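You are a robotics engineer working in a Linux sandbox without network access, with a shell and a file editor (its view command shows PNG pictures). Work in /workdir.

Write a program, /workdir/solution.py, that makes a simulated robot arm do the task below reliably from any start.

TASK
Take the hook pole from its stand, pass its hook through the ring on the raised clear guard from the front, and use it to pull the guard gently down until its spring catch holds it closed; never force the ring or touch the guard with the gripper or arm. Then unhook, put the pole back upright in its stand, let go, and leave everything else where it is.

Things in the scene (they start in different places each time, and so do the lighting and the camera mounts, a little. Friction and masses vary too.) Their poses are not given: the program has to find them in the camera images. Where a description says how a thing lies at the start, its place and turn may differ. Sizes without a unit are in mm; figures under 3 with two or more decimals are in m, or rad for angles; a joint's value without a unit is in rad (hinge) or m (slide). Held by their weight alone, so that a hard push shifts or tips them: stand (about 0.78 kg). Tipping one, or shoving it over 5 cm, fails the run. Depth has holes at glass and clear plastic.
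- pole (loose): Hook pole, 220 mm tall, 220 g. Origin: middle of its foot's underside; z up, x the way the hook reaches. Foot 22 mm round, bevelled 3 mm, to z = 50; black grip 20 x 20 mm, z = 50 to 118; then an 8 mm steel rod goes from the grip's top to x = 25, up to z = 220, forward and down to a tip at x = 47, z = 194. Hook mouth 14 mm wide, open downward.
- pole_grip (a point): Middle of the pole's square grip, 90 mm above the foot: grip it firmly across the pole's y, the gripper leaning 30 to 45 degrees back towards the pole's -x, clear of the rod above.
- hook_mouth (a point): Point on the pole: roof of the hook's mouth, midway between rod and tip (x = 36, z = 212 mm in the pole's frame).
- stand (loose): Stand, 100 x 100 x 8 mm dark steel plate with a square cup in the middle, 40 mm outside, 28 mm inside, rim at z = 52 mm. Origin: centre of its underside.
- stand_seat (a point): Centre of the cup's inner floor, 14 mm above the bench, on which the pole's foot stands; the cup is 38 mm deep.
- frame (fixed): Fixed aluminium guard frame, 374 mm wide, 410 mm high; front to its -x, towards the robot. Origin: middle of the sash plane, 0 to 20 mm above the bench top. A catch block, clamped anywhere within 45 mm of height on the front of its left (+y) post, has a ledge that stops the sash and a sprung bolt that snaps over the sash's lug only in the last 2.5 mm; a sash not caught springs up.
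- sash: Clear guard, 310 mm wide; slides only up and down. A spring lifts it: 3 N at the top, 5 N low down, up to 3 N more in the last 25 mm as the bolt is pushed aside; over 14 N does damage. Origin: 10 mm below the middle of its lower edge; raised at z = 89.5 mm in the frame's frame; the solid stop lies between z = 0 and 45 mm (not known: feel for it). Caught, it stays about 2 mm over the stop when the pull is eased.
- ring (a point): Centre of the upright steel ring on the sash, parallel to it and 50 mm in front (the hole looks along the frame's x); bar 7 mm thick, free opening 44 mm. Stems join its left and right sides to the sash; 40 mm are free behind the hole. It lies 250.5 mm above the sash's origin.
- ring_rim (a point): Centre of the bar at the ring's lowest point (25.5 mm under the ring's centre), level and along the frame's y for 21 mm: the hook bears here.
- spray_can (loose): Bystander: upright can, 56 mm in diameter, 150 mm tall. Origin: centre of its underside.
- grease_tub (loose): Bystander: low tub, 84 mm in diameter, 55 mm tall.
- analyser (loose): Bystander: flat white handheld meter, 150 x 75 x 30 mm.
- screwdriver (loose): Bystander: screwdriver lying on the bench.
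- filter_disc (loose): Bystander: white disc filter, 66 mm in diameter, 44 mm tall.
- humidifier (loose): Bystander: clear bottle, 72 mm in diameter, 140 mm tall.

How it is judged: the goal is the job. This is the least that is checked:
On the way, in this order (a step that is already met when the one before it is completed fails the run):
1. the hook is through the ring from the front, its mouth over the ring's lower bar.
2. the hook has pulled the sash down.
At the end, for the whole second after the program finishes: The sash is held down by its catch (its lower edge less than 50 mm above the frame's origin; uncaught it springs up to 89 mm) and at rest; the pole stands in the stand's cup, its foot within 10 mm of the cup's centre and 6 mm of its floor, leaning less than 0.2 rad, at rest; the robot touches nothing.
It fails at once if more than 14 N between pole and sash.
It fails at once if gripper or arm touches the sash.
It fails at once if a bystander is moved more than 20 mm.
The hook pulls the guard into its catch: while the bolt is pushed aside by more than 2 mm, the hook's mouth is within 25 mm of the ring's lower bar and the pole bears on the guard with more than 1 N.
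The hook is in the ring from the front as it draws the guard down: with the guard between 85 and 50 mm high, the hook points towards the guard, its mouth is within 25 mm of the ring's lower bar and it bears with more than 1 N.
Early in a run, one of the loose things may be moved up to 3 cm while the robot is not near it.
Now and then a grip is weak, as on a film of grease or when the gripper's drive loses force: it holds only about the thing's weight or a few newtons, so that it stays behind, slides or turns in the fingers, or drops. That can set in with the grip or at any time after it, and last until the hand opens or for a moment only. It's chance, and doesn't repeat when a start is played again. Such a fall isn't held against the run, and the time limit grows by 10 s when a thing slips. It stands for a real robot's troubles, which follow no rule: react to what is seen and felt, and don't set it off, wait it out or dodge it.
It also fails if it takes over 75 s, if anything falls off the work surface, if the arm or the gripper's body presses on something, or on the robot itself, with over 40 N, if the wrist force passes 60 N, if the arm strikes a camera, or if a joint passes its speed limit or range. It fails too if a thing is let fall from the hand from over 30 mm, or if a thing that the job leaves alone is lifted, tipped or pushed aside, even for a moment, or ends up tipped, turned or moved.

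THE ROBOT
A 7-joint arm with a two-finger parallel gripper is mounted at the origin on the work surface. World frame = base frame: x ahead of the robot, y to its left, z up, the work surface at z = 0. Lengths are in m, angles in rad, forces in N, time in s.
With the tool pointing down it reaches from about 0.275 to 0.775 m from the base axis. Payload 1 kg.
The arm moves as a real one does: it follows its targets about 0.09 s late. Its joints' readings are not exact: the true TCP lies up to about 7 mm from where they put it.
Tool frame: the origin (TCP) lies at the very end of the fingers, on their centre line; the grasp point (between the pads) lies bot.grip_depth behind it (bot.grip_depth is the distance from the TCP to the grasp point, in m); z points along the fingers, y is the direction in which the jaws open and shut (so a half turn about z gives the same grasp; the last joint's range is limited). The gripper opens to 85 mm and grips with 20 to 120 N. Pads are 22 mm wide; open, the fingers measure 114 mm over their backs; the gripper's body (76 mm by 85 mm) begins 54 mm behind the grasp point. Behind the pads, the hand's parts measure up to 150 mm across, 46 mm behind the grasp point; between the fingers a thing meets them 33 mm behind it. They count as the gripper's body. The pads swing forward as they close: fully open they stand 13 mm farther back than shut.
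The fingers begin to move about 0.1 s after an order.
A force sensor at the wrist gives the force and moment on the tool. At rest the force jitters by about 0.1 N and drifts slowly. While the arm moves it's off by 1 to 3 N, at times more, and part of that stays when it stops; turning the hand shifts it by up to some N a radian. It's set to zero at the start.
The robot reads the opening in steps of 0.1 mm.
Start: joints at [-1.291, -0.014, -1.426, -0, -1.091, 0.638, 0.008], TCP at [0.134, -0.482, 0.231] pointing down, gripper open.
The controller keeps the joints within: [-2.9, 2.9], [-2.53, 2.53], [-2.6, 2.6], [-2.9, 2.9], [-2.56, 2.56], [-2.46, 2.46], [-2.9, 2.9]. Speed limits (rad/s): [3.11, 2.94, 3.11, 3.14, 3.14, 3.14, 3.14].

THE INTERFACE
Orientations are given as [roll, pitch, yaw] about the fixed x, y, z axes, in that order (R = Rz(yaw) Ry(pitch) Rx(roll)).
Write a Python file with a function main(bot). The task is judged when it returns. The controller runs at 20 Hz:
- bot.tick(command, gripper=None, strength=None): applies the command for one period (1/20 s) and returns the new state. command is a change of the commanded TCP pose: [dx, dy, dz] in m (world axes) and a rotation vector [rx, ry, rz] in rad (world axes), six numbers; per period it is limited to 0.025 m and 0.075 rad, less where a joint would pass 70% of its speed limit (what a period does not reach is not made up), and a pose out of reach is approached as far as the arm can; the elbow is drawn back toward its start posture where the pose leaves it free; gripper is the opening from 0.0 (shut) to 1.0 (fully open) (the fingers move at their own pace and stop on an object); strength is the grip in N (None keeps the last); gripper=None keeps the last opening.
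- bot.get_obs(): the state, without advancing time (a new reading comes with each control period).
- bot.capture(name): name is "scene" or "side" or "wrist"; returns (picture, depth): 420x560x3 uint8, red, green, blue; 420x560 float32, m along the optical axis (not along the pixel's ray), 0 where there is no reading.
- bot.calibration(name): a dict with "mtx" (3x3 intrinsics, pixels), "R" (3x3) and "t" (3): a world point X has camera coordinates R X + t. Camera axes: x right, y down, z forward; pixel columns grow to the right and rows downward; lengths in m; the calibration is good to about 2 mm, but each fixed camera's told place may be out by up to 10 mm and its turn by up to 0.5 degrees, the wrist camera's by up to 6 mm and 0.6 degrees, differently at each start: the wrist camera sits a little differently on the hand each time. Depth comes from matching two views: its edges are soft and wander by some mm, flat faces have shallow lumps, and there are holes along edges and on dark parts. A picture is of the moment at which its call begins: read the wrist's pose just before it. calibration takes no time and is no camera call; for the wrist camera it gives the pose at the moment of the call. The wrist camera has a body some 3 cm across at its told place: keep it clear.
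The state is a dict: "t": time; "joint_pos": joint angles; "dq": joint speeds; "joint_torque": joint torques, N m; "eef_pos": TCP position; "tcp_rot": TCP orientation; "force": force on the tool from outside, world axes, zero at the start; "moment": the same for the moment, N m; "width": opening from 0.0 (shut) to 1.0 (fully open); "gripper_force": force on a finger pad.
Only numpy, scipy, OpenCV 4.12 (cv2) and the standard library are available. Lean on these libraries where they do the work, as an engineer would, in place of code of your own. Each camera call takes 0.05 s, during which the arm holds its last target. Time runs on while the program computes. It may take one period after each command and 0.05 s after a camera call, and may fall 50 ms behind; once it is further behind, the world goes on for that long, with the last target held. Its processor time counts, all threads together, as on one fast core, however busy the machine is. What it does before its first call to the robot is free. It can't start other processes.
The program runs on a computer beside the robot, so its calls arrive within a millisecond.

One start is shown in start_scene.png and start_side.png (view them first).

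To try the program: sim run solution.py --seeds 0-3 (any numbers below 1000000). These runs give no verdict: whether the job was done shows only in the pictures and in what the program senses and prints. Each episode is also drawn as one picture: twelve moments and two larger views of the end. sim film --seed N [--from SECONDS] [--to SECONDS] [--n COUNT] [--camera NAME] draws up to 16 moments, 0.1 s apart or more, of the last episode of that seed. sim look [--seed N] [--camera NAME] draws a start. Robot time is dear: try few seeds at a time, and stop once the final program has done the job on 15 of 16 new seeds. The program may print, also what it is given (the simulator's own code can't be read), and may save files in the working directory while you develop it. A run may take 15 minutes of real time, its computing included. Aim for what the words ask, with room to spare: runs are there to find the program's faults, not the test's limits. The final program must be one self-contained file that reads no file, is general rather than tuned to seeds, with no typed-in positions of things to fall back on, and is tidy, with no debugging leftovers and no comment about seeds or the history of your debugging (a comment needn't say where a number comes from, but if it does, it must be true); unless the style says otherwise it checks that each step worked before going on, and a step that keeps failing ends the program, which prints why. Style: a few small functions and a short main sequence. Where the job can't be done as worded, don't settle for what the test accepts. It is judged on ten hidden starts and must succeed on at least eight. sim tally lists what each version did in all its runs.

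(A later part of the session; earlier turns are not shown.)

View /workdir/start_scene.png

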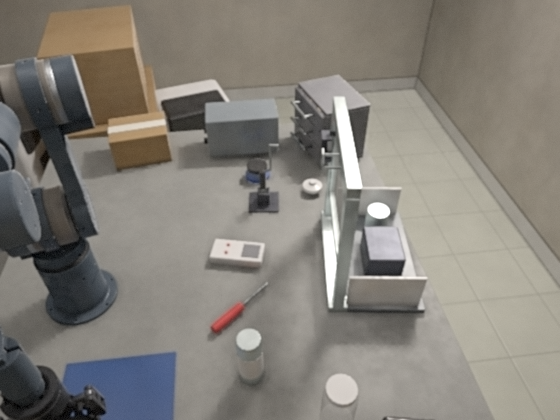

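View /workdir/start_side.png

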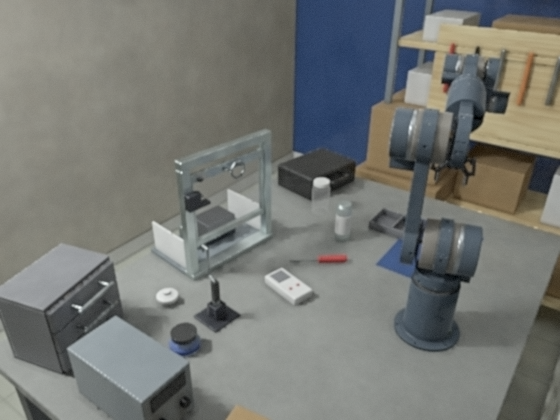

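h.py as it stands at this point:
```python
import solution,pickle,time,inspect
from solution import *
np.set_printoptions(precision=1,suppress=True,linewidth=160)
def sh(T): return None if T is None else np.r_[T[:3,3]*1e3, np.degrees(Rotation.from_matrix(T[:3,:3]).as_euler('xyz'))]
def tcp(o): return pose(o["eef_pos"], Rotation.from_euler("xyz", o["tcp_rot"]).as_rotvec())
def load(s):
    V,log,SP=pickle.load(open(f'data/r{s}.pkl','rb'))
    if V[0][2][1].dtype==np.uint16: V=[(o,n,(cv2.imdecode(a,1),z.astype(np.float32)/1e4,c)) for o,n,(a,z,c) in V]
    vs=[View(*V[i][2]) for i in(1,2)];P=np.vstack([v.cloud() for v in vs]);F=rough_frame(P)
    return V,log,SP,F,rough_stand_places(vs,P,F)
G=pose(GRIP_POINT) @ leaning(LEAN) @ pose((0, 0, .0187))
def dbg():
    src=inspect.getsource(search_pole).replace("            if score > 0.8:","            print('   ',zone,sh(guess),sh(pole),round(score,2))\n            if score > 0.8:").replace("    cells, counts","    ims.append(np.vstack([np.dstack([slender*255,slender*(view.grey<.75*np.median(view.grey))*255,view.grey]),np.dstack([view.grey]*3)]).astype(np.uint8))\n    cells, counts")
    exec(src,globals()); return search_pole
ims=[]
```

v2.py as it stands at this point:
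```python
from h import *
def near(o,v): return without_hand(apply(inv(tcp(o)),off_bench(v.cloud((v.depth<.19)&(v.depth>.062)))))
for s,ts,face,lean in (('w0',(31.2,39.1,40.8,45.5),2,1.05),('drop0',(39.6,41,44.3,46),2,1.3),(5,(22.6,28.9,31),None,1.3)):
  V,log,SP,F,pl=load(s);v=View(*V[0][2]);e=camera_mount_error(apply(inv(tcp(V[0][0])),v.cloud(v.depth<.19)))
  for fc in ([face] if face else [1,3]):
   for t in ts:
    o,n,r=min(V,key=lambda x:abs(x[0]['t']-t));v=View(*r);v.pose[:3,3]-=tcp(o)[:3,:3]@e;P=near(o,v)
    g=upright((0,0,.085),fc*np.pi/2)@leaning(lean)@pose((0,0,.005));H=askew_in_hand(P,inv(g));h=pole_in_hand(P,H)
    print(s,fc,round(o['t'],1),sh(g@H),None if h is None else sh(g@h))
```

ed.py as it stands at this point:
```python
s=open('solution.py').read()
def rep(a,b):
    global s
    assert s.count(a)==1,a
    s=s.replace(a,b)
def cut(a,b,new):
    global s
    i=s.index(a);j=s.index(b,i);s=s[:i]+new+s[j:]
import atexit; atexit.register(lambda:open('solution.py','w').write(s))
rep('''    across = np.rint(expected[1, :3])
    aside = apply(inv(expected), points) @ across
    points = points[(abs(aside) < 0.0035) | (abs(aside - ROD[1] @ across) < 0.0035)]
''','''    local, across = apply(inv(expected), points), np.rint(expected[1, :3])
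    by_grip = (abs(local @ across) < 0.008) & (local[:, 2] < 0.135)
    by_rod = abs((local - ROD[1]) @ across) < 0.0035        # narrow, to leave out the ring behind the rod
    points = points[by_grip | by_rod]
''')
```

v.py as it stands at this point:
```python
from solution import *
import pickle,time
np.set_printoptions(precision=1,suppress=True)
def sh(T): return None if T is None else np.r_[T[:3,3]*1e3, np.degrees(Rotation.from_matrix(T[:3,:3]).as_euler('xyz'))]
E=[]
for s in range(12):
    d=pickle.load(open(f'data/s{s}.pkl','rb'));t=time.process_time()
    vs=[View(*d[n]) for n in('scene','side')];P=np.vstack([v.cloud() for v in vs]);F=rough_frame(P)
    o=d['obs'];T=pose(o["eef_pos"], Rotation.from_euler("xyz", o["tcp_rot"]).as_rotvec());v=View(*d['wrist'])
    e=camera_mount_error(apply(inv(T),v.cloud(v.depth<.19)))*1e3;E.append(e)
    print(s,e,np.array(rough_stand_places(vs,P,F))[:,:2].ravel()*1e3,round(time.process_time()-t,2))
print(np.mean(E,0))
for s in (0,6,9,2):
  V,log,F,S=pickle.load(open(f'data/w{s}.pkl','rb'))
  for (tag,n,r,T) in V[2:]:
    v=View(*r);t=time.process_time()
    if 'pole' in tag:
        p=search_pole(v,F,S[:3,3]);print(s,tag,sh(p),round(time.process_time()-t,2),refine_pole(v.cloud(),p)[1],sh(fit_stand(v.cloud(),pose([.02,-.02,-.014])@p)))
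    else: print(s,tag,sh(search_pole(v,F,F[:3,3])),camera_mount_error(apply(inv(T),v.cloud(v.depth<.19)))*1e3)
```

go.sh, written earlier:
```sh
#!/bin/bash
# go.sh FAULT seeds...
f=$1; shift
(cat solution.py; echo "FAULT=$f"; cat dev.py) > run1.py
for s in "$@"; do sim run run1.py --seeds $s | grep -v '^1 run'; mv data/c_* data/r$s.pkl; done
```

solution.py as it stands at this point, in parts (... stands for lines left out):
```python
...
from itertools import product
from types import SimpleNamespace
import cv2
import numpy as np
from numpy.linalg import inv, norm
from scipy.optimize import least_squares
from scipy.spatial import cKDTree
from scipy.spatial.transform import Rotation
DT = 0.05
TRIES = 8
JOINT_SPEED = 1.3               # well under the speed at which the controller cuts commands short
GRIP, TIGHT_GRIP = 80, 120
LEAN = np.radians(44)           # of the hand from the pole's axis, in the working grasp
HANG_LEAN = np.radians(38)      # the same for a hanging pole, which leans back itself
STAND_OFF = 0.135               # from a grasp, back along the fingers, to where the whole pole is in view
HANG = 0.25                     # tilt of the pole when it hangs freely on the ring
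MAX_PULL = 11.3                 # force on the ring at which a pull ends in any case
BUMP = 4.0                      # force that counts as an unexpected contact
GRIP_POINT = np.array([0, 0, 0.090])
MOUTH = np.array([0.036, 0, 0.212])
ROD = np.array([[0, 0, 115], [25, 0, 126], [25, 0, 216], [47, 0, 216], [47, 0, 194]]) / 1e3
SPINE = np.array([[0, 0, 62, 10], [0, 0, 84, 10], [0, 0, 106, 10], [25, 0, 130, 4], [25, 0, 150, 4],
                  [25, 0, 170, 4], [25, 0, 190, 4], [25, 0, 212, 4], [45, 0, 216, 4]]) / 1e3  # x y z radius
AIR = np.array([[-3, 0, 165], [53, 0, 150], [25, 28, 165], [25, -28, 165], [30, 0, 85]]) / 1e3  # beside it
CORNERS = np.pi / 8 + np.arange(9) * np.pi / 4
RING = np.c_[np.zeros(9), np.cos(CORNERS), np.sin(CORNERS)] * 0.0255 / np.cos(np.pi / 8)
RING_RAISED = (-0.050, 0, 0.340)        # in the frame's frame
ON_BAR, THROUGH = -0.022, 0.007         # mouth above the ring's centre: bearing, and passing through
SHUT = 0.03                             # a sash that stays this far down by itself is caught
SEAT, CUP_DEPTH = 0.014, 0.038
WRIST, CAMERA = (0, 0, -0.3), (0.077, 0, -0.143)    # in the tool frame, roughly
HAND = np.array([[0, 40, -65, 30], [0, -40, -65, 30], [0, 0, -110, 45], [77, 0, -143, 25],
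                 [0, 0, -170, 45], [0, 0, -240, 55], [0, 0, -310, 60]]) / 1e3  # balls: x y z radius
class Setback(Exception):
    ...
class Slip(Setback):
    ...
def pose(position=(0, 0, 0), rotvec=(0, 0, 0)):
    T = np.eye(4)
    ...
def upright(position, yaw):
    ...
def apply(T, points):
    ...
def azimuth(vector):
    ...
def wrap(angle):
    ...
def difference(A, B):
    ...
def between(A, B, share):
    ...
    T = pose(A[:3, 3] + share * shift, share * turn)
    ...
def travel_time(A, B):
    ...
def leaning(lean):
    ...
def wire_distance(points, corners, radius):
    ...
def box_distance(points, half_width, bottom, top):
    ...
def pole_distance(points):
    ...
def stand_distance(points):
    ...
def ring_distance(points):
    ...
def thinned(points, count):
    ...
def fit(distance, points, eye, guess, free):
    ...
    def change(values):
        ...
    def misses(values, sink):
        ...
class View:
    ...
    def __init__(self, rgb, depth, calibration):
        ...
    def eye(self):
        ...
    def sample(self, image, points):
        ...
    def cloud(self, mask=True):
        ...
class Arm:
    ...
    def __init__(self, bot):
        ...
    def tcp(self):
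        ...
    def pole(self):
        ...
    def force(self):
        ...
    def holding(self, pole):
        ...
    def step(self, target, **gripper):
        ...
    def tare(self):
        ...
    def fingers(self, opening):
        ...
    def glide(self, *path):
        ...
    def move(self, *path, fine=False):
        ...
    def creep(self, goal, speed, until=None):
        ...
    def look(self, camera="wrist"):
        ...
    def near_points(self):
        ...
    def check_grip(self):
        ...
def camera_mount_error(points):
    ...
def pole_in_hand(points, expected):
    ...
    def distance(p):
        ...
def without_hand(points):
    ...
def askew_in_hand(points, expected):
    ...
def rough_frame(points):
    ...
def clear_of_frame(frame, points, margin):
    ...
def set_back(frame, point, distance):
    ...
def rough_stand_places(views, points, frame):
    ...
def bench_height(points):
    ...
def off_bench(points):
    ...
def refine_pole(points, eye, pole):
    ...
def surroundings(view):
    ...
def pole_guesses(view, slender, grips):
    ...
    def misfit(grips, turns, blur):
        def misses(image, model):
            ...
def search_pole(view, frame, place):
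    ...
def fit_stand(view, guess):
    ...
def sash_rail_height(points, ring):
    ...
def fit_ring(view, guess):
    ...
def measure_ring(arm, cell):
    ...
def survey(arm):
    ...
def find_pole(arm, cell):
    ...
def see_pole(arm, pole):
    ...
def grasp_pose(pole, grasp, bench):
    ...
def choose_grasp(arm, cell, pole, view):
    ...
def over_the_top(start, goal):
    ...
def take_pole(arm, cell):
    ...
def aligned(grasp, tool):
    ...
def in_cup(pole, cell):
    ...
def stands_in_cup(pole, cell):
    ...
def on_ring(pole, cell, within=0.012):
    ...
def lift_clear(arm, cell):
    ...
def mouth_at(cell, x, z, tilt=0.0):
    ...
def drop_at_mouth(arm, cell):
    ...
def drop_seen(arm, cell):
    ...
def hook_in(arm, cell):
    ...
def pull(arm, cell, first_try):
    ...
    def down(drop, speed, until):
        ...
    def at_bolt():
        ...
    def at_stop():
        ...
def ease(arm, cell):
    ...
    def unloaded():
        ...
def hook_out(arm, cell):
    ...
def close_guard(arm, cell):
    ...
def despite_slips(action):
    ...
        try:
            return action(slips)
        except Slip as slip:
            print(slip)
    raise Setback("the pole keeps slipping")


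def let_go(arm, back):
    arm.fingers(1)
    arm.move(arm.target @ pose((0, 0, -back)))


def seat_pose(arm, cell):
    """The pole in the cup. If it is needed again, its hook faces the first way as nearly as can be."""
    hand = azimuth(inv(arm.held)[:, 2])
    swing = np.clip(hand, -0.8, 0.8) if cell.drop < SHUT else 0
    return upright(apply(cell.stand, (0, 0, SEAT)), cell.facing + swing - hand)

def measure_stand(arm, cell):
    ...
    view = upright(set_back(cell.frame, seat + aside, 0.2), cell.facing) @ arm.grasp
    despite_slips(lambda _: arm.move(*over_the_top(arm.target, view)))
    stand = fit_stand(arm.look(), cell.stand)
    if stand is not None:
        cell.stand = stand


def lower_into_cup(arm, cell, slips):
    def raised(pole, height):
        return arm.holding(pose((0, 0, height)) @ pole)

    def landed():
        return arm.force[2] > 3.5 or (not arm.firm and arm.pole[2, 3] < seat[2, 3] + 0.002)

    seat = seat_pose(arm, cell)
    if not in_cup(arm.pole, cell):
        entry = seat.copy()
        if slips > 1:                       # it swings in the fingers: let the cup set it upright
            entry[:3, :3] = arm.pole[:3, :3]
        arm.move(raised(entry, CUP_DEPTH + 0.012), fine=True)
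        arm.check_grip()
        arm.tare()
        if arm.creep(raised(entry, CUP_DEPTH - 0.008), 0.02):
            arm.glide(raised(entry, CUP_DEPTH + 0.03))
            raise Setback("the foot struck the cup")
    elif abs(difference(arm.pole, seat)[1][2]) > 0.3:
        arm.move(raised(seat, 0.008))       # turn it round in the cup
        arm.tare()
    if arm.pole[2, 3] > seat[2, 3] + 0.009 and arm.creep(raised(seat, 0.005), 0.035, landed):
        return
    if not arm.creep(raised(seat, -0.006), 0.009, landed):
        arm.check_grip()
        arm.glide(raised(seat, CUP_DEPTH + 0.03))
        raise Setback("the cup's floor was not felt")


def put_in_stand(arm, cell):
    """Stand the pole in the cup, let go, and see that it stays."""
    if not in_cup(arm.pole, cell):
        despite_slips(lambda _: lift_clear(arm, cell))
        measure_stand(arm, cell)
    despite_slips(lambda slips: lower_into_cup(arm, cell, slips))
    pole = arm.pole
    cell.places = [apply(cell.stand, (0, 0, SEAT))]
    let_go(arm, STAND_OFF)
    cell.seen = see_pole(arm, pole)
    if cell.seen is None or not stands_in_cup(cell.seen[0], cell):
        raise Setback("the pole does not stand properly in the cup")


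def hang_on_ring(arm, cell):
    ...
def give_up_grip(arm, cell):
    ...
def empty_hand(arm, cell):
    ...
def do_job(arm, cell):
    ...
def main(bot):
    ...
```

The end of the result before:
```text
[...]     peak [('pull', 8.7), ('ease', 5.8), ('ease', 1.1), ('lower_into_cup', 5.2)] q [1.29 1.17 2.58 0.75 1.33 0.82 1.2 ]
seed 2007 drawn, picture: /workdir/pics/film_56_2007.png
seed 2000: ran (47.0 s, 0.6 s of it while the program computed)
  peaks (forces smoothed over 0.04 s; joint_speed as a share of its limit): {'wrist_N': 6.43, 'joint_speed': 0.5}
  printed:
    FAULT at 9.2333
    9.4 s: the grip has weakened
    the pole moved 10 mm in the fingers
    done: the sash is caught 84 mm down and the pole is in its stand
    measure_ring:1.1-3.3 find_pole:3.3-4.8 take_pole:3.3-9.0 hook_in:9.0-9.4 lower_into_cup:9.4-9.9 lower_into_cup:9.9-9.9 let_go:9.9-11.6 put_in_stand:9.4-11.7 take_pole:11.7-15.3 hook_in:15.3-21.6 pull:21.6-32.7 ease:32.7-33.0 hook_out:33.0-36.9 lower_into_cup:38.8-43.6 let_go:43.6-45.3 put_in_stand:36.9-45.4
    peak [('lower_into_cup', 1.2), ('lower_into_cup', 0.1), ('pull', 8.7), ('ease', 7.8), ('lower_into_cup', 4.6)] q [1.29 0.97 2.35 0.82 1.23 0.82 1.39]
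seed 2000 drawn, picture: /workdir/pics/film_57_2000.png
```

```bash
cd /workdir; awk 'length>112' solution.py; md5sum solution.py; for r in 3000-3003 3004-3007; do sim run solution.py --seeds $r | grep -v -e printed -e drawn; done
```

```text
053573454336a04e5313d1d6ae376aa2  solution.py
seed 3000: ran (39.3 s, 0.35 s of it while the program computed)
  peaks (forces smoothed over 0.04 s; joint_speed as a share of its limit): {'wrist_N': 5.7, 'joint_speed': 0.59}
    done: the sash is caught 53 mm down and the pole is in its stand
seed 3001: ran (38.98 s, 0.33 s of it while the program computed)
  peaks (forces smoothed over 0.04 s; joint_speed as a share of its limit): {'wrist_N': 5.79, 'joint_speed': 0.44}
    done: the sash is caught 64 mm down and the pole is in its stand
seed 3002: ran (38.9 s, 0.3 s of it while the program computed)
  peaks (forces smoothed over 0.04 s; joint_speed as a share of its limit): {'wrist_N': 6.71, 'joint_speed': 0.52}
    done: the sash is caught 56 mm down and the pole is in its stand
seed 3003: ran (37.33 s, 0.38 s of it while the program computed)
  peaks (forces smoothed over 0.04 s; joint_speed as a share of its limit): {'wrist_N': 5.6, 'joint_speed': 0.52}
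    done: the sash is caught 42 mm down and the pole is in its stand
4 run
seed 3004: ran (39.91 s, 0.31 s of it while the program computed)
  peaks (forces smoothed over 0.04 s; joint_speed as a share of its limit): {'wrist_N': 7.16, 'joint_speed': 0.55}
    done: the sash is caught 66 mm down and the pole is in its stand
seed 3005: ran (37.25 s, 0.3 s of it while the program computed)
  peaks (forces smoothed over 0.04 s; joint_speed as a share of its limit): {'wrist_N': 5.47, 'joint_speed': 0.4}
    done: the sash is caught 44 mm down and the pole is in its stand
seed 3006: stopped at 75.00 s: out of time (75.0 s, 1.32 s of it while the program computed)
  peaks (forces smoothed over 0.04 s; joint_speed as a share of its limit): {'wrist_N': 7.6, 'joint_speed': 0.55}
    39.3 s: the pole does not stand properly in the cup
    45.1 s: the pole does not stand properly in the cup
    50.3 s: the pole does not stand properly in the cup
    the grip has weakened
    56.4 s: the pole does not stand properly in the cup
    61.8 s: the pole does not stand properly in the cup
    67.1 s: the pole does not stand properly in the cup
    72.4 s: the pole does not stand properly in the cup
seed 3007: ran (40.88 s, 0.33 s of it while the program computed)
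  peaks (forces smoothed over 0.04 s; joint_speed as a share of its limit): {'wrist_N': 5.69, 'joint_speed': 0.71}
    done: the sash is caught 58 mm down and the pole is in its stand
4 run
```

```bash
cd /workdir; cp $(ls -t pics/*3006*|head -1) m2.png; sed -i 's/^def main(bot):\n    import/&/' dev.py; (cat solution.py; echo "FAULT=None; TRIES=1"; cat dev.py) > run1.py; sim run run1.py --seeds 3006; mv data/c_* data/r3006.pkl; cat > v2.py <<'E'
from h import *
V,log,SP,F,pl=load(3006);v=View(*V[0][2]);e=camera_mount_error(apply(inv(tcp(V[0][0])),v.cloud(v.depth<.19)))
def view(i):
    o,n,r=V[i];v=View(*r);v.pose[:3,3]-=tcp(o)[:3,:3]@e;return v
p=search_pole(view(4),F,pl[0]);v=view(6);p,sc=refine_pole(off_bench(v.cloud()),v.eye,p);print('pole',sh(p),sc,bench_height(v.cloud()))
S=fit_stand(v,upright(p[:3,3]-(0,0,SEAT),azimuth(p[:,0])));print('stand',sh(S))
t=[x for x in SP if x[0]=='lower_into_cup'][0][1];i=max(i for i,x in enumerate(V) if x[0]['t']<=t);print('stand2',sh(fit_stand(view(i),S)))
v=view(-1);q,sc=refine_pole(off_bench(v.cloud()),v.eye,p);print('end',sh(q),sc,sh(fit_stand(v,S)))
cv2.imwrite('m.png',np.hstack([V[k][2][0][...,::-1] for k in (6,i,-1)]))
E
python3 v2.py
```

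View /workdir/m2.png

View /workdir/m.png

```text
seed 3006: ran (40.89 s, 0.44 s of it while the program computed)
  peaks (forces smoothed over 0.04 s; joint_speed as a share of its limit): {'wrist_N': 6.64, 'joint_speed': 0.55}
  printed:
    39.4 s: the pole does not stand properly in the cup
    giving up: too many setbacks
    measure_ring:1.1-3.3 find_pole:3.3-5.1 take_pole:3.3-9.6 hook_in:9.6-16.2 pull:16.2-26.4 ease:26.4-26.7 hook_out:26.7-30.5 lower_into_cup:33.1-37.6 let_go:37.6-39.3 put_in_stand:30.5-39.4
    peak [('pull', 8.9), ('ease', 7.4), ('lower_into_cup', 6.7)] q [1.8  1.25 2.45 0.8  1.59 0.82 1.79]
seed 3006 drawn, picture: /workdir/pics/film_66_3006.png
1 run
pole [ 348.5 -257.6   14.8   -0.5    0.8    8.8] 0.9579579579579579 0.00013474937862248404
stand [ 348.8 -258.6    0.6    0.     0.     4.1]
stand2 [ 348.1 -257.6    1.     0.     0.     4.5]
end [ 345.1 -260.9   15.6    3.1   11.5   17. ] 0.9347826086956522 [ 348.5 -257.2    0.2    0.     0.     4.1]
```

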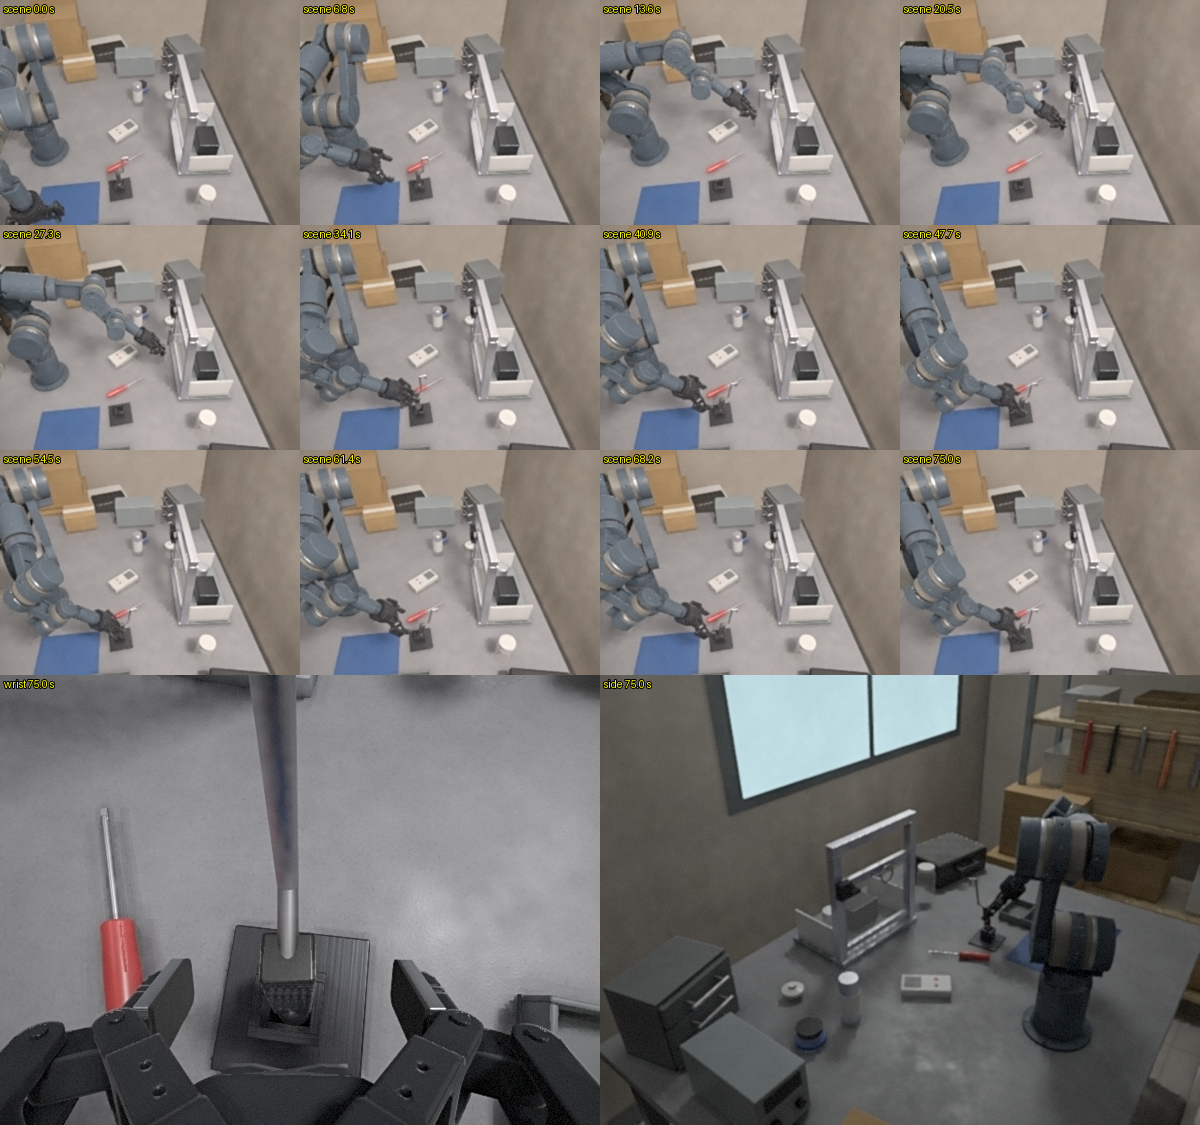

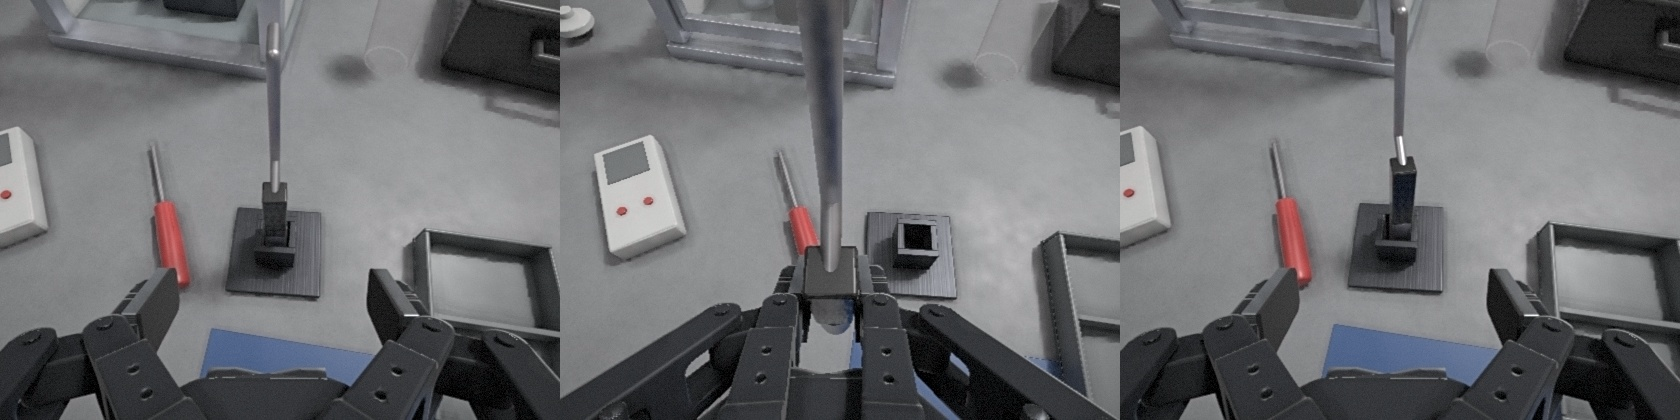

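```bash
cd /workdir; cat > v5.py <<'E'
from h import *
import sys
for s in sys.argv[1:]:
  V,log,SP,F,pl=load(s);v=View(*V[0][2]);e=camera_mount_error(apply(inv(tcp(V[0][0])),v.cloud(v.depth<.19)))
  def view(i):
    o,n,r=V[i];v=View(*r);v.pose[:3,3]-=tcp(o)[:3,:3]@e;return v
  p=search_pole(view(4),F,pl[0]);v=view(6);p,sc=refine_pole(off_bench(v.cloud()),v.eye,p)
  S=fit_stand(v,upright(p[:3,3]-(0,0,SEAT),azimuth(p[:,0])))
  v=view(-1);q,sc=refine_pole(off_bench(v.cloud()),v.eye,p)
  _,a,b,z=[x for x in SP if x[0]=='lower_into_cup'][-1]
  o,n,r=[x for x in V if x[0]['t']<=b][-1];v=View(*r);v.pose[:3,3]-=tcp(o)[:3,:3]@e
  H=pole_in_hand(without_hand(apply(inv(tcp(o)),off_bench(v.cloud((v.depth<.19)&(v.depth>.062))))),inv(G))
  o=[o for o,_,_ in log if o['t']<=b+.11][-1]
  print(s,'start',sh(inv(S)@p),'held',sh(inv(S)@tcp(o)@H),'end',sh(inv(S)@q),round(sc,2),'F',o['force']-z)
  if s==sys.argv[1]:
    for o,c,k in log:
      if b-.2<o['t']<b+.7: print('   ',round(o['t'],2),sh(tcp(o)),o['force']-z,round(o['width'],2),round(o['gripper_force']))
E
python3 v5.py 3006 9 100 101 102 2000 2007 0 11 8 10
```

```text
3006 start [-0.3  0.9 14.2 -0.5  0.8  4.7] held [ 0.4  0.7 15.4 -0.  -0.2  4.3] end [-3.9 -2.1 15.   3.1 11.5 12.9] 0.93 F [-1.8 -0.4 11.1]
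    37.43 [ 359.7 -256.2   91.6  180.   -43.9    8.3] [ 0.4 -0.4 -0. ] 0.22 78
    37.48 [ 359.7 -256.2   91.3  180.   -43.9    8.3] [ 0.2 -0.4  0.3] 0.22 78
    37.53 [ 359.7 -256.2   90.9  180.   -43.9    8.3] [ 0.5 -0.5  0.3] 0.22 78
    37.58 [ 359.9 -256.1   90.7  180.   -43.9    8.3] [-1.3 -0.8  6.5] 0.22 79
    37.63 [ 360.2 -256.2   90.7  180.   -44.     8.3] [-0.9 -0.2  7.7] 0.22 79
    37.68 [ 360.3 -256.2   90.7  180.   -44.     8.3] [-1.8 -0.4 11.1] 0.22 79
    37.73 [ 360.3 -256.3   90.4  180.   -44.     8.3] [ 0.6 -0.8  3. ] 0.29 0
    37.78 [ 360.3 -256.3   90.2  180.   -44.     8.3] [ 0.5 -0.3  2.8] 0.38 0
    37.83 [ 360.3 -256.3   90.1  180.   -44.     8.3] [ 0.2 -0.5  2.7] 0.47 0
    37.88 [ 360.2 -256.4   90.   180.   -44.     8.3] [ 0.7 -0.6  2.6] 0.55 0
    37.93 [ 360.2 -256.5   90.   180.   -44.     8.3] [ 0.6 -0.6  2.4] 0.64 0
    37.98 [ 360.2 -256.5   89.9  179.9  -44.     8.3] [ 0.6 -0.5  2.5] 0.73 0
    38.03 [ 360.2 -256.7   89.9  179.9  -44.     8.3] [ 0.4 -0.6  2.6] 0.81 0
    38.08 [ 360.1 -256.8   89.8  179.9  -44.     8.3] [ 0.3 -0.7  2.4] 0.89 0
    38.13 [ 360.1 -256.9   89.7  179.9  -44.     8.3] [ 0.5 -0.2  2.3] 0.96 0
    38.18 [ 360.1 -256.9   89.7  179.9  -44.     8.2] [ 0.5 -0.5  2.3] 1.0 0
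    38.23 [ 360.1 -257.    89.6  179.9  -44.     8.2] [ 0.1 -0.2  2.3] 1.0 0
    38.28 [ 360.  -256.8   89.6  180.   -44.     8.2] [ 0.6 -0.1  2.2] 1.0 0
9 start [ 0.4 -1.6 14.  -1.5 -0.8 -6.6] held [ 2.  -1.  13.3 -0.1 -0.3 -7.5] end [  2.1  -1.6  14.2  -1.2  -0.5 -10.2] 0.93 F [-1.1  0.9  8.6]
100 start [ 0.3 -1.  13.9 -0.9  0.2 11.2] held [ 0.4 -0.7 13.9 -0.  -0.1  6.5] end [-0.3 -1.1 13.9 -0.7  0.4  4.9] 0.97 F [-1.2  0.4  7.5]
101 start [ 0.  -0.8 14.1 -0.   0.1 -3.6] held [-0.3 -0.9 14.9 -0.   0.  -3.7] end [-1.2 -1.  14.   0.   0.1 -2.2] 0.97 F [-0.9 -0.8  9.3]
102 start [ 0.2  1.6 13.8 -0.1 -0.4  8.5] held [-0.1  0.8 14.1  0.  -0.1  8.3] end [ 0.1 -0.6 13.7 -0.3 -0.5 10.9] 0.96 F [-0.9 -0.6  7.6]
2000 start [-0.2  0.1 13.6 -0.6 -0.3 -2.9] held [ 0.6 -0.2 13.3 -0.  -0.2 -1.6] end [-0.3 -0.1 13.5  0.2 -0.2 -0.9] 0.98 F [-1.3  0.5  5.3]
2007 start [ 0.3 -2.2 14.  -1.6 -0.3  6.4] held [-0.3 -2.1 14.3 -0.   0.2  2.9] end [-0.  -5.3 14.4 -1.2 -0.1  3. ] 0.97 F [-1.2  3.1  6.5]
0 start [-0.3 -0.2 14.   0.5 -0.   7. ] held [-0.9 -0.2 14.4  0.   0.2  8. ] end [-1.   2.5 14.6  1.1 -0.3  9.6] 0.95 F [-1.2 -0.7  6.7]
11 start [-0.2 -1.3 14.5 -1.4  0.1  2.6] held [-0.1 -2.6 15.4 -0.   0.   1. ] end [-0.6 -5.  14.8 -1.3  0.2 -0.3] 0.97 F [-1.   1.8  7.5]
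8 start [ 0.7  2.8 13.4  0.1 -0.1 -6.6] held [ 0.4 -0.5 13.7 -0.  -0.2 -8.7] end [-1.5 -2.2 13.6 -0.8  0.1 -7.1] 0.97 F [-0.6  0.8  5.9]
10 start [ 0.   0.4 13.7  0.7 -0.1 -7.9] held [ 4.   0.2 13.9  0.   0.1 -7.6] end [ 4.2  1.8 13.6  0.2 -0.1 -7.1] 0.96 F [-1.5 -0.6  9.3]
```

```bash
cd /workdir; cat ed0.py - > ed.py <<'E'
rep('''    elif abs(difference(arm.pole, seat)[1][2]) > 0.3:
        arm.move(raised(seat, 0.008))       # turn it round in the cup
''','''    elif not slips and norm(difference(arm.pole, seat)[1]) > 0.08:
        arm.move(raised(seat, 0.008), fine=True)    # straighten it, or turn it round, in the cup
''')
rep('''        raise Setback("the cup's floor was not felt")
''','''        raise Setback("the cup's floor was not felt")
    if arm.force[2] > 3.5:                  # let go under load, the pole would be flicked over
        arm.step(pose((0, 0, 0.0015)) @ arm.target)
        arm.creep(pose((0, 0, 0.004)) @ arm.target, 0.01, until=lambda: arm.force[2] < 3)
''')
rep('''def let_go(arm, back):
''','''def let_go(arm, back):
    """Part the fingers slowly at first, then open them and draw back."""
    arm.held = None
    for opening in arm.obs["width"] + np.arange(8) * 0.005:
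        arm.step(arm.target, gripper=opening)
''')
E
python3 ed.py; ./go.sh None 3006; python3 v5.py 3006
(cat solution.py; echo "FAULT=None"; cat <<'E'
_lg=let_go;_n_=[0]
def let_go(arm,back):
    _n_[0]+=1
    if _n_[0]>1: return _lg(arm,back)
    arm.held=None
    for _ in range(6): arm.step(arm.target,gripper=.3)
    arm.glide(pose((0,0,0.004))@arm.target)
    arm.step(arm.target,gripper=0);arm.fingers(0)
    T=arm.target;f=cell_[0].stand@pose((0,0,SEAT));f=upright(f[:3,3],cell_[0].facing)
    arm.glide(f@pose(rotvec=(0,.11,0))@inv(f)@T);arm.fingers(1);arm.move(arm.target@pose((0,0,-back)))
cell_=[];_sv=survey
def survey(arm): cell_.append(_sv(arm));return cell_[0]
E
cat dev.py) > run1.py; sim run run1.py --seeds 3003; mv data/c_* data/rlean.pkl; python3 v5.py lean | head -1
```

```text
seed 3006: ran (41.82 s, 0.47 s of it while the program computed)
  peaks (forces smoothed over 0.04 s; joint_speed as a share of its limit): {'wrist_N': 6.5, 'joint_speed': 0.55}
  printed:
    done: the sash is caught 73 mm down and the pole is in its stand
    measure_ring:1.1-3.3 find_pole:3.3-5.1 take_pole:3.3-9.6 hook_in:9.6-16.3 pull:16.3-26.4 ease:26.4-26.6 hook_out:26.6-30.5 lower_into_cup:33.1-38.1 let_go:38.1-40.3 put_in_stand:30.5-40.3
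    peak [('pull', 9.4), ('ease', 6.9), ('lower_into_cup', 9.0)] q [1.81 1.26 2.46 0.81 1.6  0.82 1.77]
seed 3006 drawn, picture: /workdir/pics/film_67_3006.png
3006 start [-0.2  0.1 14.  -0.7  0.7  4. ] held [-0.7  1.7 17.   0.4 -0.1  3.5] end [-2.7 -1.  13.8 -0.9  0.7  2.4] 0.95 F [-0.4 -0.2 -0. ]
    37.97 [ 360.  -257.    90.5 -179.8  -44.2    6.6] [ 0.2 -2.3  7.3] 0.22 80
    38.02 [ 360.  -256.4   90.5 -179.7  -44.2    6.5] [ 0.1 -2.   5.3] 0.22 80
    38.12 [ 360.  -254.7   90.8 -179.3  -44.3    6.3] [ 0.2  0.2 -0.3] 0.22 79
    38.17 [ 359.9 -254.6   91.2 -179.3  -44.2    6.3] [-0.1 -0.1 -0.6] 0.22 79
    38.22 [ 359.8 -255.    91.9 -179.5  -44.2    6.4] [-0.4 -0.2 -0. ] 0.22 79
    38.27 [ 359.7 -255.6   92.7 -179.6  -44.2    6.6] [-0.1 -0.2  0.1] 0.22 79
    38.32 [ 359.8 -256.    93.4 -179.7  -44.2    6.7] [ 0.2 -0.1 -0. ] 0.22 79
    38.37 [ 359.8 -256.3   93.9 -179.8  -44.2    6.8] [ 0.2  0.3 -0.3] 0.23 12
    38.42 [ 359.8 -256.4   94.4 -179.9  -44.2    6.8] [0.2 0.7 2.6] 0.24 0
    38.47 [ 359.9 -256.5   94.7 -179.9  -44.2    6.9] [0.3 0.6 2.4] 0.24 0
    38.52 [ 359.9 -256.5   94.9 -179.9  -44.2    6.9] [0.1 0.3 2.5] 0.25 0
    38.57 [ 359.9 -256.6   94.9 -179.9  -44.2    6.9] [0.1 0.2 2.6] 0.25 0
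    38.62 [ 359.8 -256.7   94.9 -180.   -44.2    6.9] [0.1 0.1 2.8] 0.26 0
    38.67 [ 359.7 -256.8   94.8 -180.   -44.1    6.9] [0.1 0.  2.9] 0.33 0
    38.72 [ 359.7 -256.8   94.8  180.   -44.1    6.9] [ 0.2 -0.   2.8] 0.41 0
    38.77 [ 359.7 -256.8   94.8  180.   -44.1    6.9] [ 0.1 -0.1  2.7] 0.5 0
    38.82 [ 359.7 -256.8   94.9  180.   -44.1    6.9] [ 0.3 -0.4  2.6] 0.59 0
seed 3003: ran (47.68 s, 0.63 s of it while the program computed)
  peaks (forces smoothed over 0.04 s; joint_speed as a share of its limit): {'wrist_N': 11.88, 'joint_speed': 0.52}
  printed:
    37.6 s: the pole does not stand properly in the cup
    done: the sash is caught 42 mm down and the pole is in its stand
    measure_ring:1.1-3.5 find_pole:3.5-5.3 take_pole:3.5-9.8 hook_in:9.8-16.3 pull:16.3-23.5 ease:23.5-23.8 hook_out:23.8-27.4 lower_into_cup:29.4-34.7 let_go:34.7-37.5 put_in_stand:27.4-37.6 take_pole:37.6-41.4 lower_into_cup:41.4-44.0 let_go:44.0-46.1 put_in_stand:41.4-46.2
    peak [('pull', 8.9), ('ease', 5.4), ('lower_into_cup', 8.8), ('lower_into_cup', 5.8)] q [1.4  0.92 2.33 0.87 1.28 0.82 1.68]
seed 3003 drawn, picture: /workdir/pics/film_68_3003.png
1 run
lean start [ 0.3  0.9 14.   0.8  0.3 -7.8] held [-0.3 -1.  14.8 -0.2 -0.2 -6.7] end [-1.2 -0.  13.7  0.2  0.3 -8.2] 0.97 F [-0.2 -0.1 -0.1]
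```

```bash
cd /workdir; cat ed0.py - > ed.py <<'E'
cut("        arm.step(pose((0, 0, 0.0015)) @ arm.target)","\n\ndef put_in_stand",'''        resting = pose((0, 0, 0.0015)) @ arm.target
        arm.step(resting)
        arm.creep(pose((0, 0, 0.004)) @ resting, 0.01, until=lambda: arm.force[2] < 3)
        arm.step(resting)
''')
E
python3 ed.py; ./go.sh None 3006; python3 v5.py 3006 | head -14; md5sum solution.py
```

```text
seed 3006: ran (41.33 s, 0.38 s of it while the program computed)
  peaks (forces smoothed over 0.04 s; joint_speed as a share of its limit): {'wrist_N': 6.53, 'joint_speed': 0.55}
  printed:
    done: the sash is caught 73 mm down and the pole is in its stand
    measure_ring:1.1-3.3 find_pole:3.3-5.1 take_pole:3.3-9.6 hook_in:9.6-16.2 pull:16.2-26.3 ease:26.3-26.6 hook_out:26.6-30.4 lower_into_cup:33.0-37.7 let_go:37.7-39.8 put_in_stand:30.4-39.9
    peak [('pull', 9.2), ('ease', 6.9), ('lower_into_cup', 5.5)] q [1.8  1.25 2.45 0.8  1.59 0.82 1.79]
seed 3006 drawn, picture: /workdir/pics/film_69_3006.png
3006 start [-0.3  0.9 14.2 -0.5  0.8  4.7] held [-0.1  2.  15.5  0.3 -0.1  4.1] end [-1.5  0.5 13.8 -1.3  0.6  3. ] 0.95 F [0.3 0.2 1.4]
    37.46 [ 360.1 -256.4   90.7  180.   -44.     8.3] [-0.9  0.1  5. ] 0.22 79
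    37.51 [ 360.1 -256.5   90.7 -179.9  -44.     8.2] [-0.5  0.1  5.3] 0.22 79
    37.56 [ 360.1 -256.4   90.7 -179.9  -44.     8.1] [ 0.1 -1.2  4.3] 0.22 78
    37.61 [ 360.1 -255.9   90.7 -179.7  -44.     8. ] [ 0.2 -0.8  2.9] 0.22 78
    37.66 [ 360.1 -255.1   90.8 -179.6  -44.     7.9] [0.1 0.6 1.2] 0.22 78
    37.71 [ 360.1 -255.1   90.8 -179.6  -44.     7.9] [0.1 0.5 0.9] 0.22 78
    37.76 [ 360.1 -255.3   90.8 -179.6  -44.     8. ] [0.3 0.2 1.4] 0.22 78
    37.81 [ 360.1 -255.4   90.8 -179.7  -44.     8. ] [-0.1  0.3  2. ] 0.22 78
    37.86 [ 360.1 -255.4   90.8 -179.8  -44.     8.1] [0.2 0.6 1.7] 0.22 78
    37.91 [ 360.1 -255.6   90.7 -179.8  -44.     8.1] [ 0.1 -0.4  0.2] 0.23 12
    37.96 [ 360.1 -255.7   90.7 -179.8  -44.     8.1] [0.1 0.1 2.5] 0.24 0
    38.01 [ 360.1 -255.6   90.8 -179.8  -44.     8.1] [0.1 0.2 2.4] 0.24 0
    38.06 [ 360.2 -255.5   91.  -179.8  -44.     8.2] [-0.5 -0.3  2.6] 0.25 0
0eea8351b39a50bc074aead4b39a54e7  solution.py
```

```bash
cd /workdir; for r in 4000-4003 4004-4007; do sim run solution.py --seeds $r | grep -v -e printed -e drawn; done
```

```text
seed 4000: ran (38.61 s, 0.26 s of it while the program computed)
  peaks (forces smoothed over 0.04 s; joint_speed as a share of its limit): {'wrist_N': 7.85, 'joint_speed': 0.34}
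    done: the sash is caught 64 mm down and the pole is in its stand
seed 4001: ran (45.53 s, 0.33 s of it while the program computed)
  peaks (forces smoothed over 0.04 s; joint_speed as a share of its limit): {'wrist_N': 7.94, 'joint_speed': 0.68}
    done: the sash is caught 85 mm down and the pole is in its stand
seed 4002: ran (43.63 s, 0.28 s of it while the program computed)
  peaks (forces smoothed over 0.04 s; joint_speed as a share of its limit): {'wrist_N': 6.38, 'joint_speed': 0.71}
    done: the sash is caught 71 mm down and the pole is in its stand
seed 4003: ran (41.23 s, 0.23 s of it while the program computed)
  peaks (forces smoothed over 0.04 s; joint_speed as a share of its limit): {'wrist_N': 5.78, 'joint_speed': 0.49}
    done: the sash is caught 78 mm down and the pole is in its stand
4 run
seed 4004: ran (39.22 s, 0.27 s of it while the program computed)
  peaks (forces smoothed over 0.04 s; joint_speed as a share of its limit): {'wrist_N': 11.47, 'joint_speed': 0.42}
    done: the sash is caught 50 mm down and the pole is in its stand
seed 4005: ran (46.53 s, 0.47 s of it while the program computed)
  peaks (forces smoothed over 0.04 s; joint_speed as a share of its limit): {'wrist_N': 6.61, 'joint_speed': 0.43}
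    9.4 s: the grip has weakened
    done: the sash is caught 73 mm down and the pole is in its stand
seed 4006: ran (51.85 s, 0.25 s of it while the program computed)
  peaks (forces smoothed over 0.04 s; joint_speed as a share of its limit): {'wrist_N': 5.44, 'joint_speed': 0.48}
    19.1 s: the pole moved 4 mm in the fingers
    done: the sash is caught 43 mm down and the pole is in its stand
seed 4007: ran (39.9 s, 0.35 s of it while the program computed)
  peaks (forces smoothed over 0.04 s; joint_speed as a share of its limit): {'wrist_N': 7.18, 'joint_speed': 0.59}
    done: the sash is caught 48 mm down and the pole is in its stand
4 run
```

```bash
cd /workdir; for r in 4008-4011 4012-4015; do sim run solution.py --seeds $r | grep -v -e printed -e drawn; done; cat > v.py <<'E'
import cv2,glob,numpy as np
ims=[]
for s in range(4000,4016):
    im=cv2.imread(sorted(glob.glob(f'pics/film_*_{s}.png'))[0]);im=im[675:]
    im=cv2.resize(np.hstack([im[:,130:470],im[60:,700:1050][:390].copy() if 0 else im[:,700:1050]]),None,fx=.75,fy=.75);cv2.putText(im,str(s),(5,20),0,.7,(0,255,255),2);ims.append(im)
cv2.imwrite('m.png',np.vstack([np.hstack(ims[i:i+4]) for i in range(0,16,4)]))
E
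python3 v.py; ./go.sh None 4004; python3 - <<'E'
import pickle,numpy as np
V,log,SP=pickle.load(open('data/r4004.pkl','rb'));z=[x for x in SP if x[0]=='pull'][0][3]
for o,c,k in log:
    if np.linalg.norm(o['force']-z)>8.5: print(round(o['t'],2),(o['force']-z).round(1))
E
```

View /workdir/m.png

```text
seed 4008: ran (39.46 s, 0.31 s of it while the program computed)
  peaks (forces smoothed over 0.04 s; joint_speed as a share of its limit): {'wrist_N': 8.3, 'joint_speed': 0.49}
    done: the sash is caught 50 mm down and the pole is in its stand
seed 4009: ran (42.99 s, 0.29 s of it while the program computed)
  peaks (forces smoothed over 0.04 s; joint_speed as a share of its limit): {'wrist_N': 6.64, 'joint_speed': 0.57}
    done: the sash is caught 78 mm down and the pole is in its stand
seed 4010: ran (42.54 s, 0.29 s of it while the program computed)
  peaks (forces smoothed over 0.04 s; joint_speed as a share of its limit): {'wrist_N': 6.57, 'joint_speed': 0.58}
    done: the sash is caught 83 mm down and the pole is in its stand
seed 4011: ran (38.14 s, 0.29 s of it while the program computed)
  peaks (forces smoothed over 0.04 s; joint_speed as a share of its limit): {'wrist_N': 6.2, 'joint_speed': 0.52}
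    done: the sash is caught 42 mm down and the pole is in its stand
4 run
seed 4012: ran (41.91 s, 0.31 s of it while the program computed)
  peaks (forces smoothed over 0.04 s; joint_speed as a share of its limit): {'wrist_N': 7.03, 'joint_speed': 0.66}
    done: the sash is caught 78 mm down and the pole is in its stand
seed 4013: ran (38.64 s, 0.34 s of it while the program computed)
  peaks (forces smoothed over 0.04 s; joint_speed as a share of its limit): {'wrist_N': 10.61, 'joint_speed': 0.6}
    done: the sash is caught 42 mm down and the pole is in its stand
seed 4014: ran (58.12 s, 0.27 s of it while the program computed)
  peaks (forces smoothed over 0.04 s; joint_speed as a share of its limit): {'wrist_N': 6.72, 'joint_speed': 0.62}
    20.7 s: the pole moved 4 mm in the fingers
    done: the sash is caught 66 mm down and the pole is in its stand
seed 4015: ran (38.41 s, 0.31 s of it while the program computed)
  peaks (forces smoothed over 0.04 s; joint_speed as a share of its limit): {'wrist_N': 6.1, 'joint_speed': 0.48}
    done: the sash is caught 48 mm down and the pole is in its stand
4 run
seed 4004: ran (45.63 s, 0.58 s of it while the program computed)
  peaks (forces smoothed over 0.04 s; joint_speed as a share of its limit): {'wrist_N': 11.07, 'joint_speed': 0.42}
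  printed:
    10.3 s: the grip has weakened
    the pole moved 6 mm in the fingers
    done: the sash is caught 50 mm down and the pole is in its stand
    measure_ring:1.1-3.6 find_pole:3.6-5.4 take_pole:3.6-9.8 hook_in:9.8-10.3 lower_into_cup:10.3-10.8 lower_into_cup:10.8-11.0 let_go:11.0-13.2 put_in_stand:10.3-13.2 take_pole:13.2-16.8 hook_in:16.8-23.1 pull:23.1-30.9 ease:30.9-31.2 hook_out:31.2-35.0 lower_into_cup:36.6-41.8 let_go:41.8-44.0 put_in_stand:35.0-44.1
    peak [('lower_into_cup', 2.5), ('lower_into_cup', 1.8), ('pull', 7.9), ('ease', 4.9), ('lower_into_cup', 13.7)] q [1.3  0.76 2.26 0.87 1.26 0.82 1.44]
seed 4004 drawn, picture: /workdir/pics/film_86_4004.png
41.45 [-0.1  1.5  8.9]
41.5 [ 0.1  1.7 10. ]
41.6 [ 1.   2.1 13. ]
41.65 [ 1.2  2.2 12.4]
41.7 [ 1.4  1.7 11.8]
41.75 [ 1.2  2.1 11.6]
41.8 [ 1.1  1.5 11.9]
41.85 [ 1.4 -0.9 12.7]
41.9 [ 0.8 -1.7 13. ]
41.95 [ 0.5 -1.4 10.4]
42.0 [ 0.3 -1.8 10.2]
```

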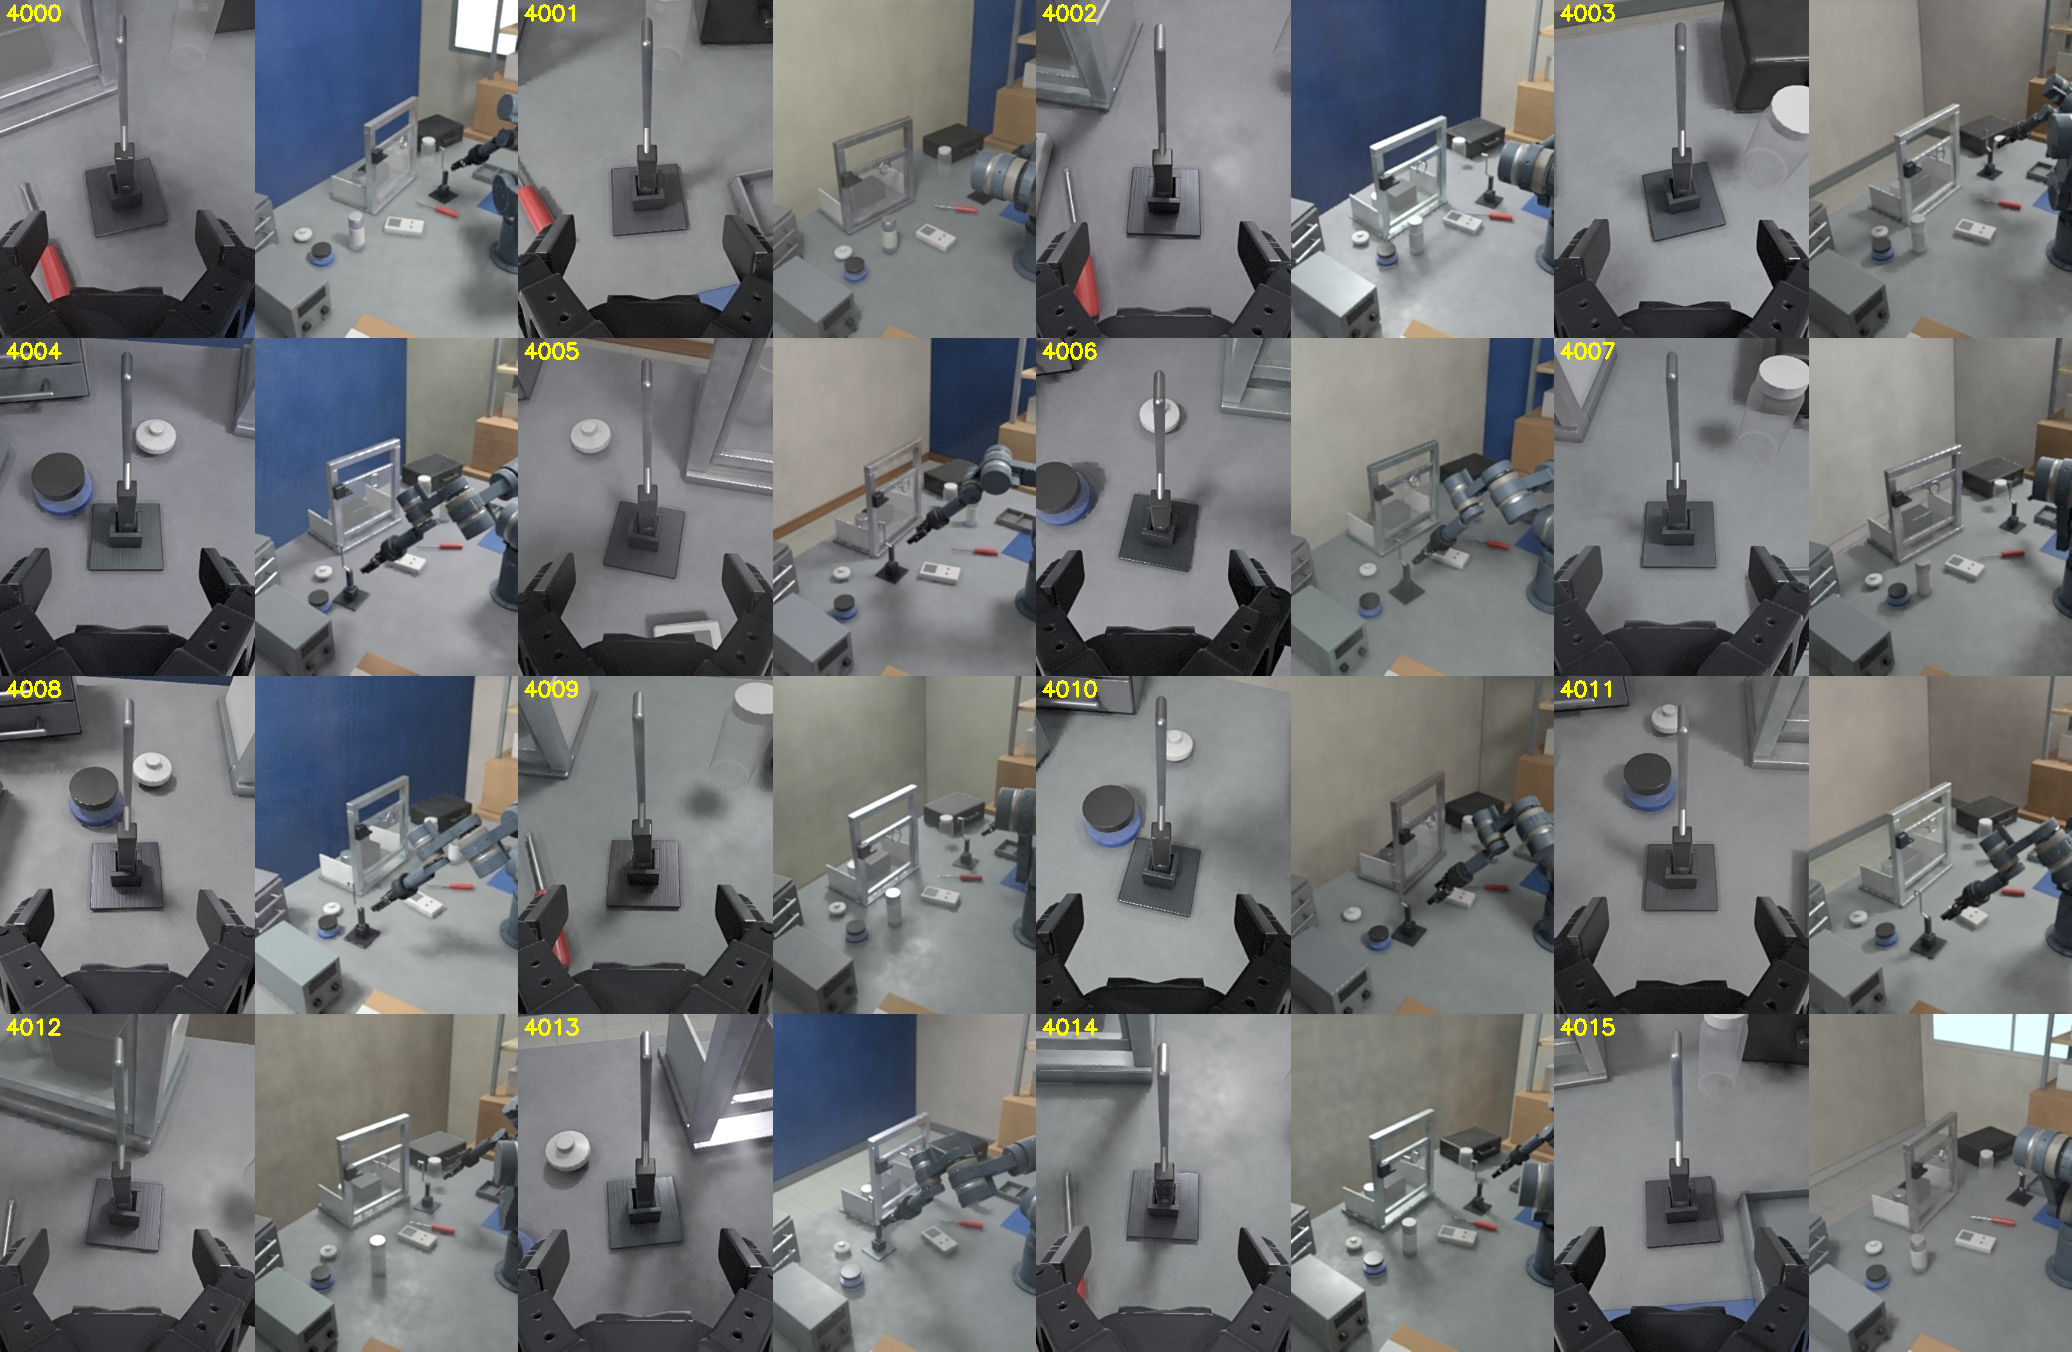

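```bash
cd /workdir; md5sum solution.py; grep -n -i -E 'seed|pickle|open\(|debug' solution.py; wc -l solution.py; sim tally | tail -8; rm -f old.py run1.py ed.py
```

```text
0eea8351b39a50bc074aead4b39a54e7  solution.py
951 solution.py
version 23, run1.py: 2 runs, on seeds 0,2007; peak wrist force 6 N, highest fall 3 mm, largest shift of a thing to be left alone 0 mm
version 24, run1.py: 1 runs, on seeds 2000; peak wrist force 6 N, highest fall 2 mm, largest shift of a thing to be left alone 0 mm
version 25, solution.py: 8 runs, on seeds 3000-3007; peak wrist force 8 N, highest fall 0 mm, largest shift of a thing to be left alone 0 mm
version 26, run1.py: 1 runs, on seeds 3006; peak wrist force 7 N, highest fall 0 mm, largest shift of a thing to be left alone 0 mm
version 27, run1.py: 1 runs, on seeds 3006; peak wrist force 6 N, highest fall 0 mm, largest shift of a thing to be left alone 0 mm
version 28, run1.py: 1 runs, on seeds 3003; peak wrist force 12 N, highest fall 1 mm, largest shift of a thing to be left alone 0 mm
version 29, run1.py: 2 runs, on seeds 3006,4004; peak wrist force 11 N, highest fall 0 mm, largest shift of a thing to be left alone 0 mm
version 30, solution.py as it stands: 16 runs, on seeds 4000-4015; peak wrist force 12 N, highest fall 1 mm, largest shift of a thing to be left alone 0 mm
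```

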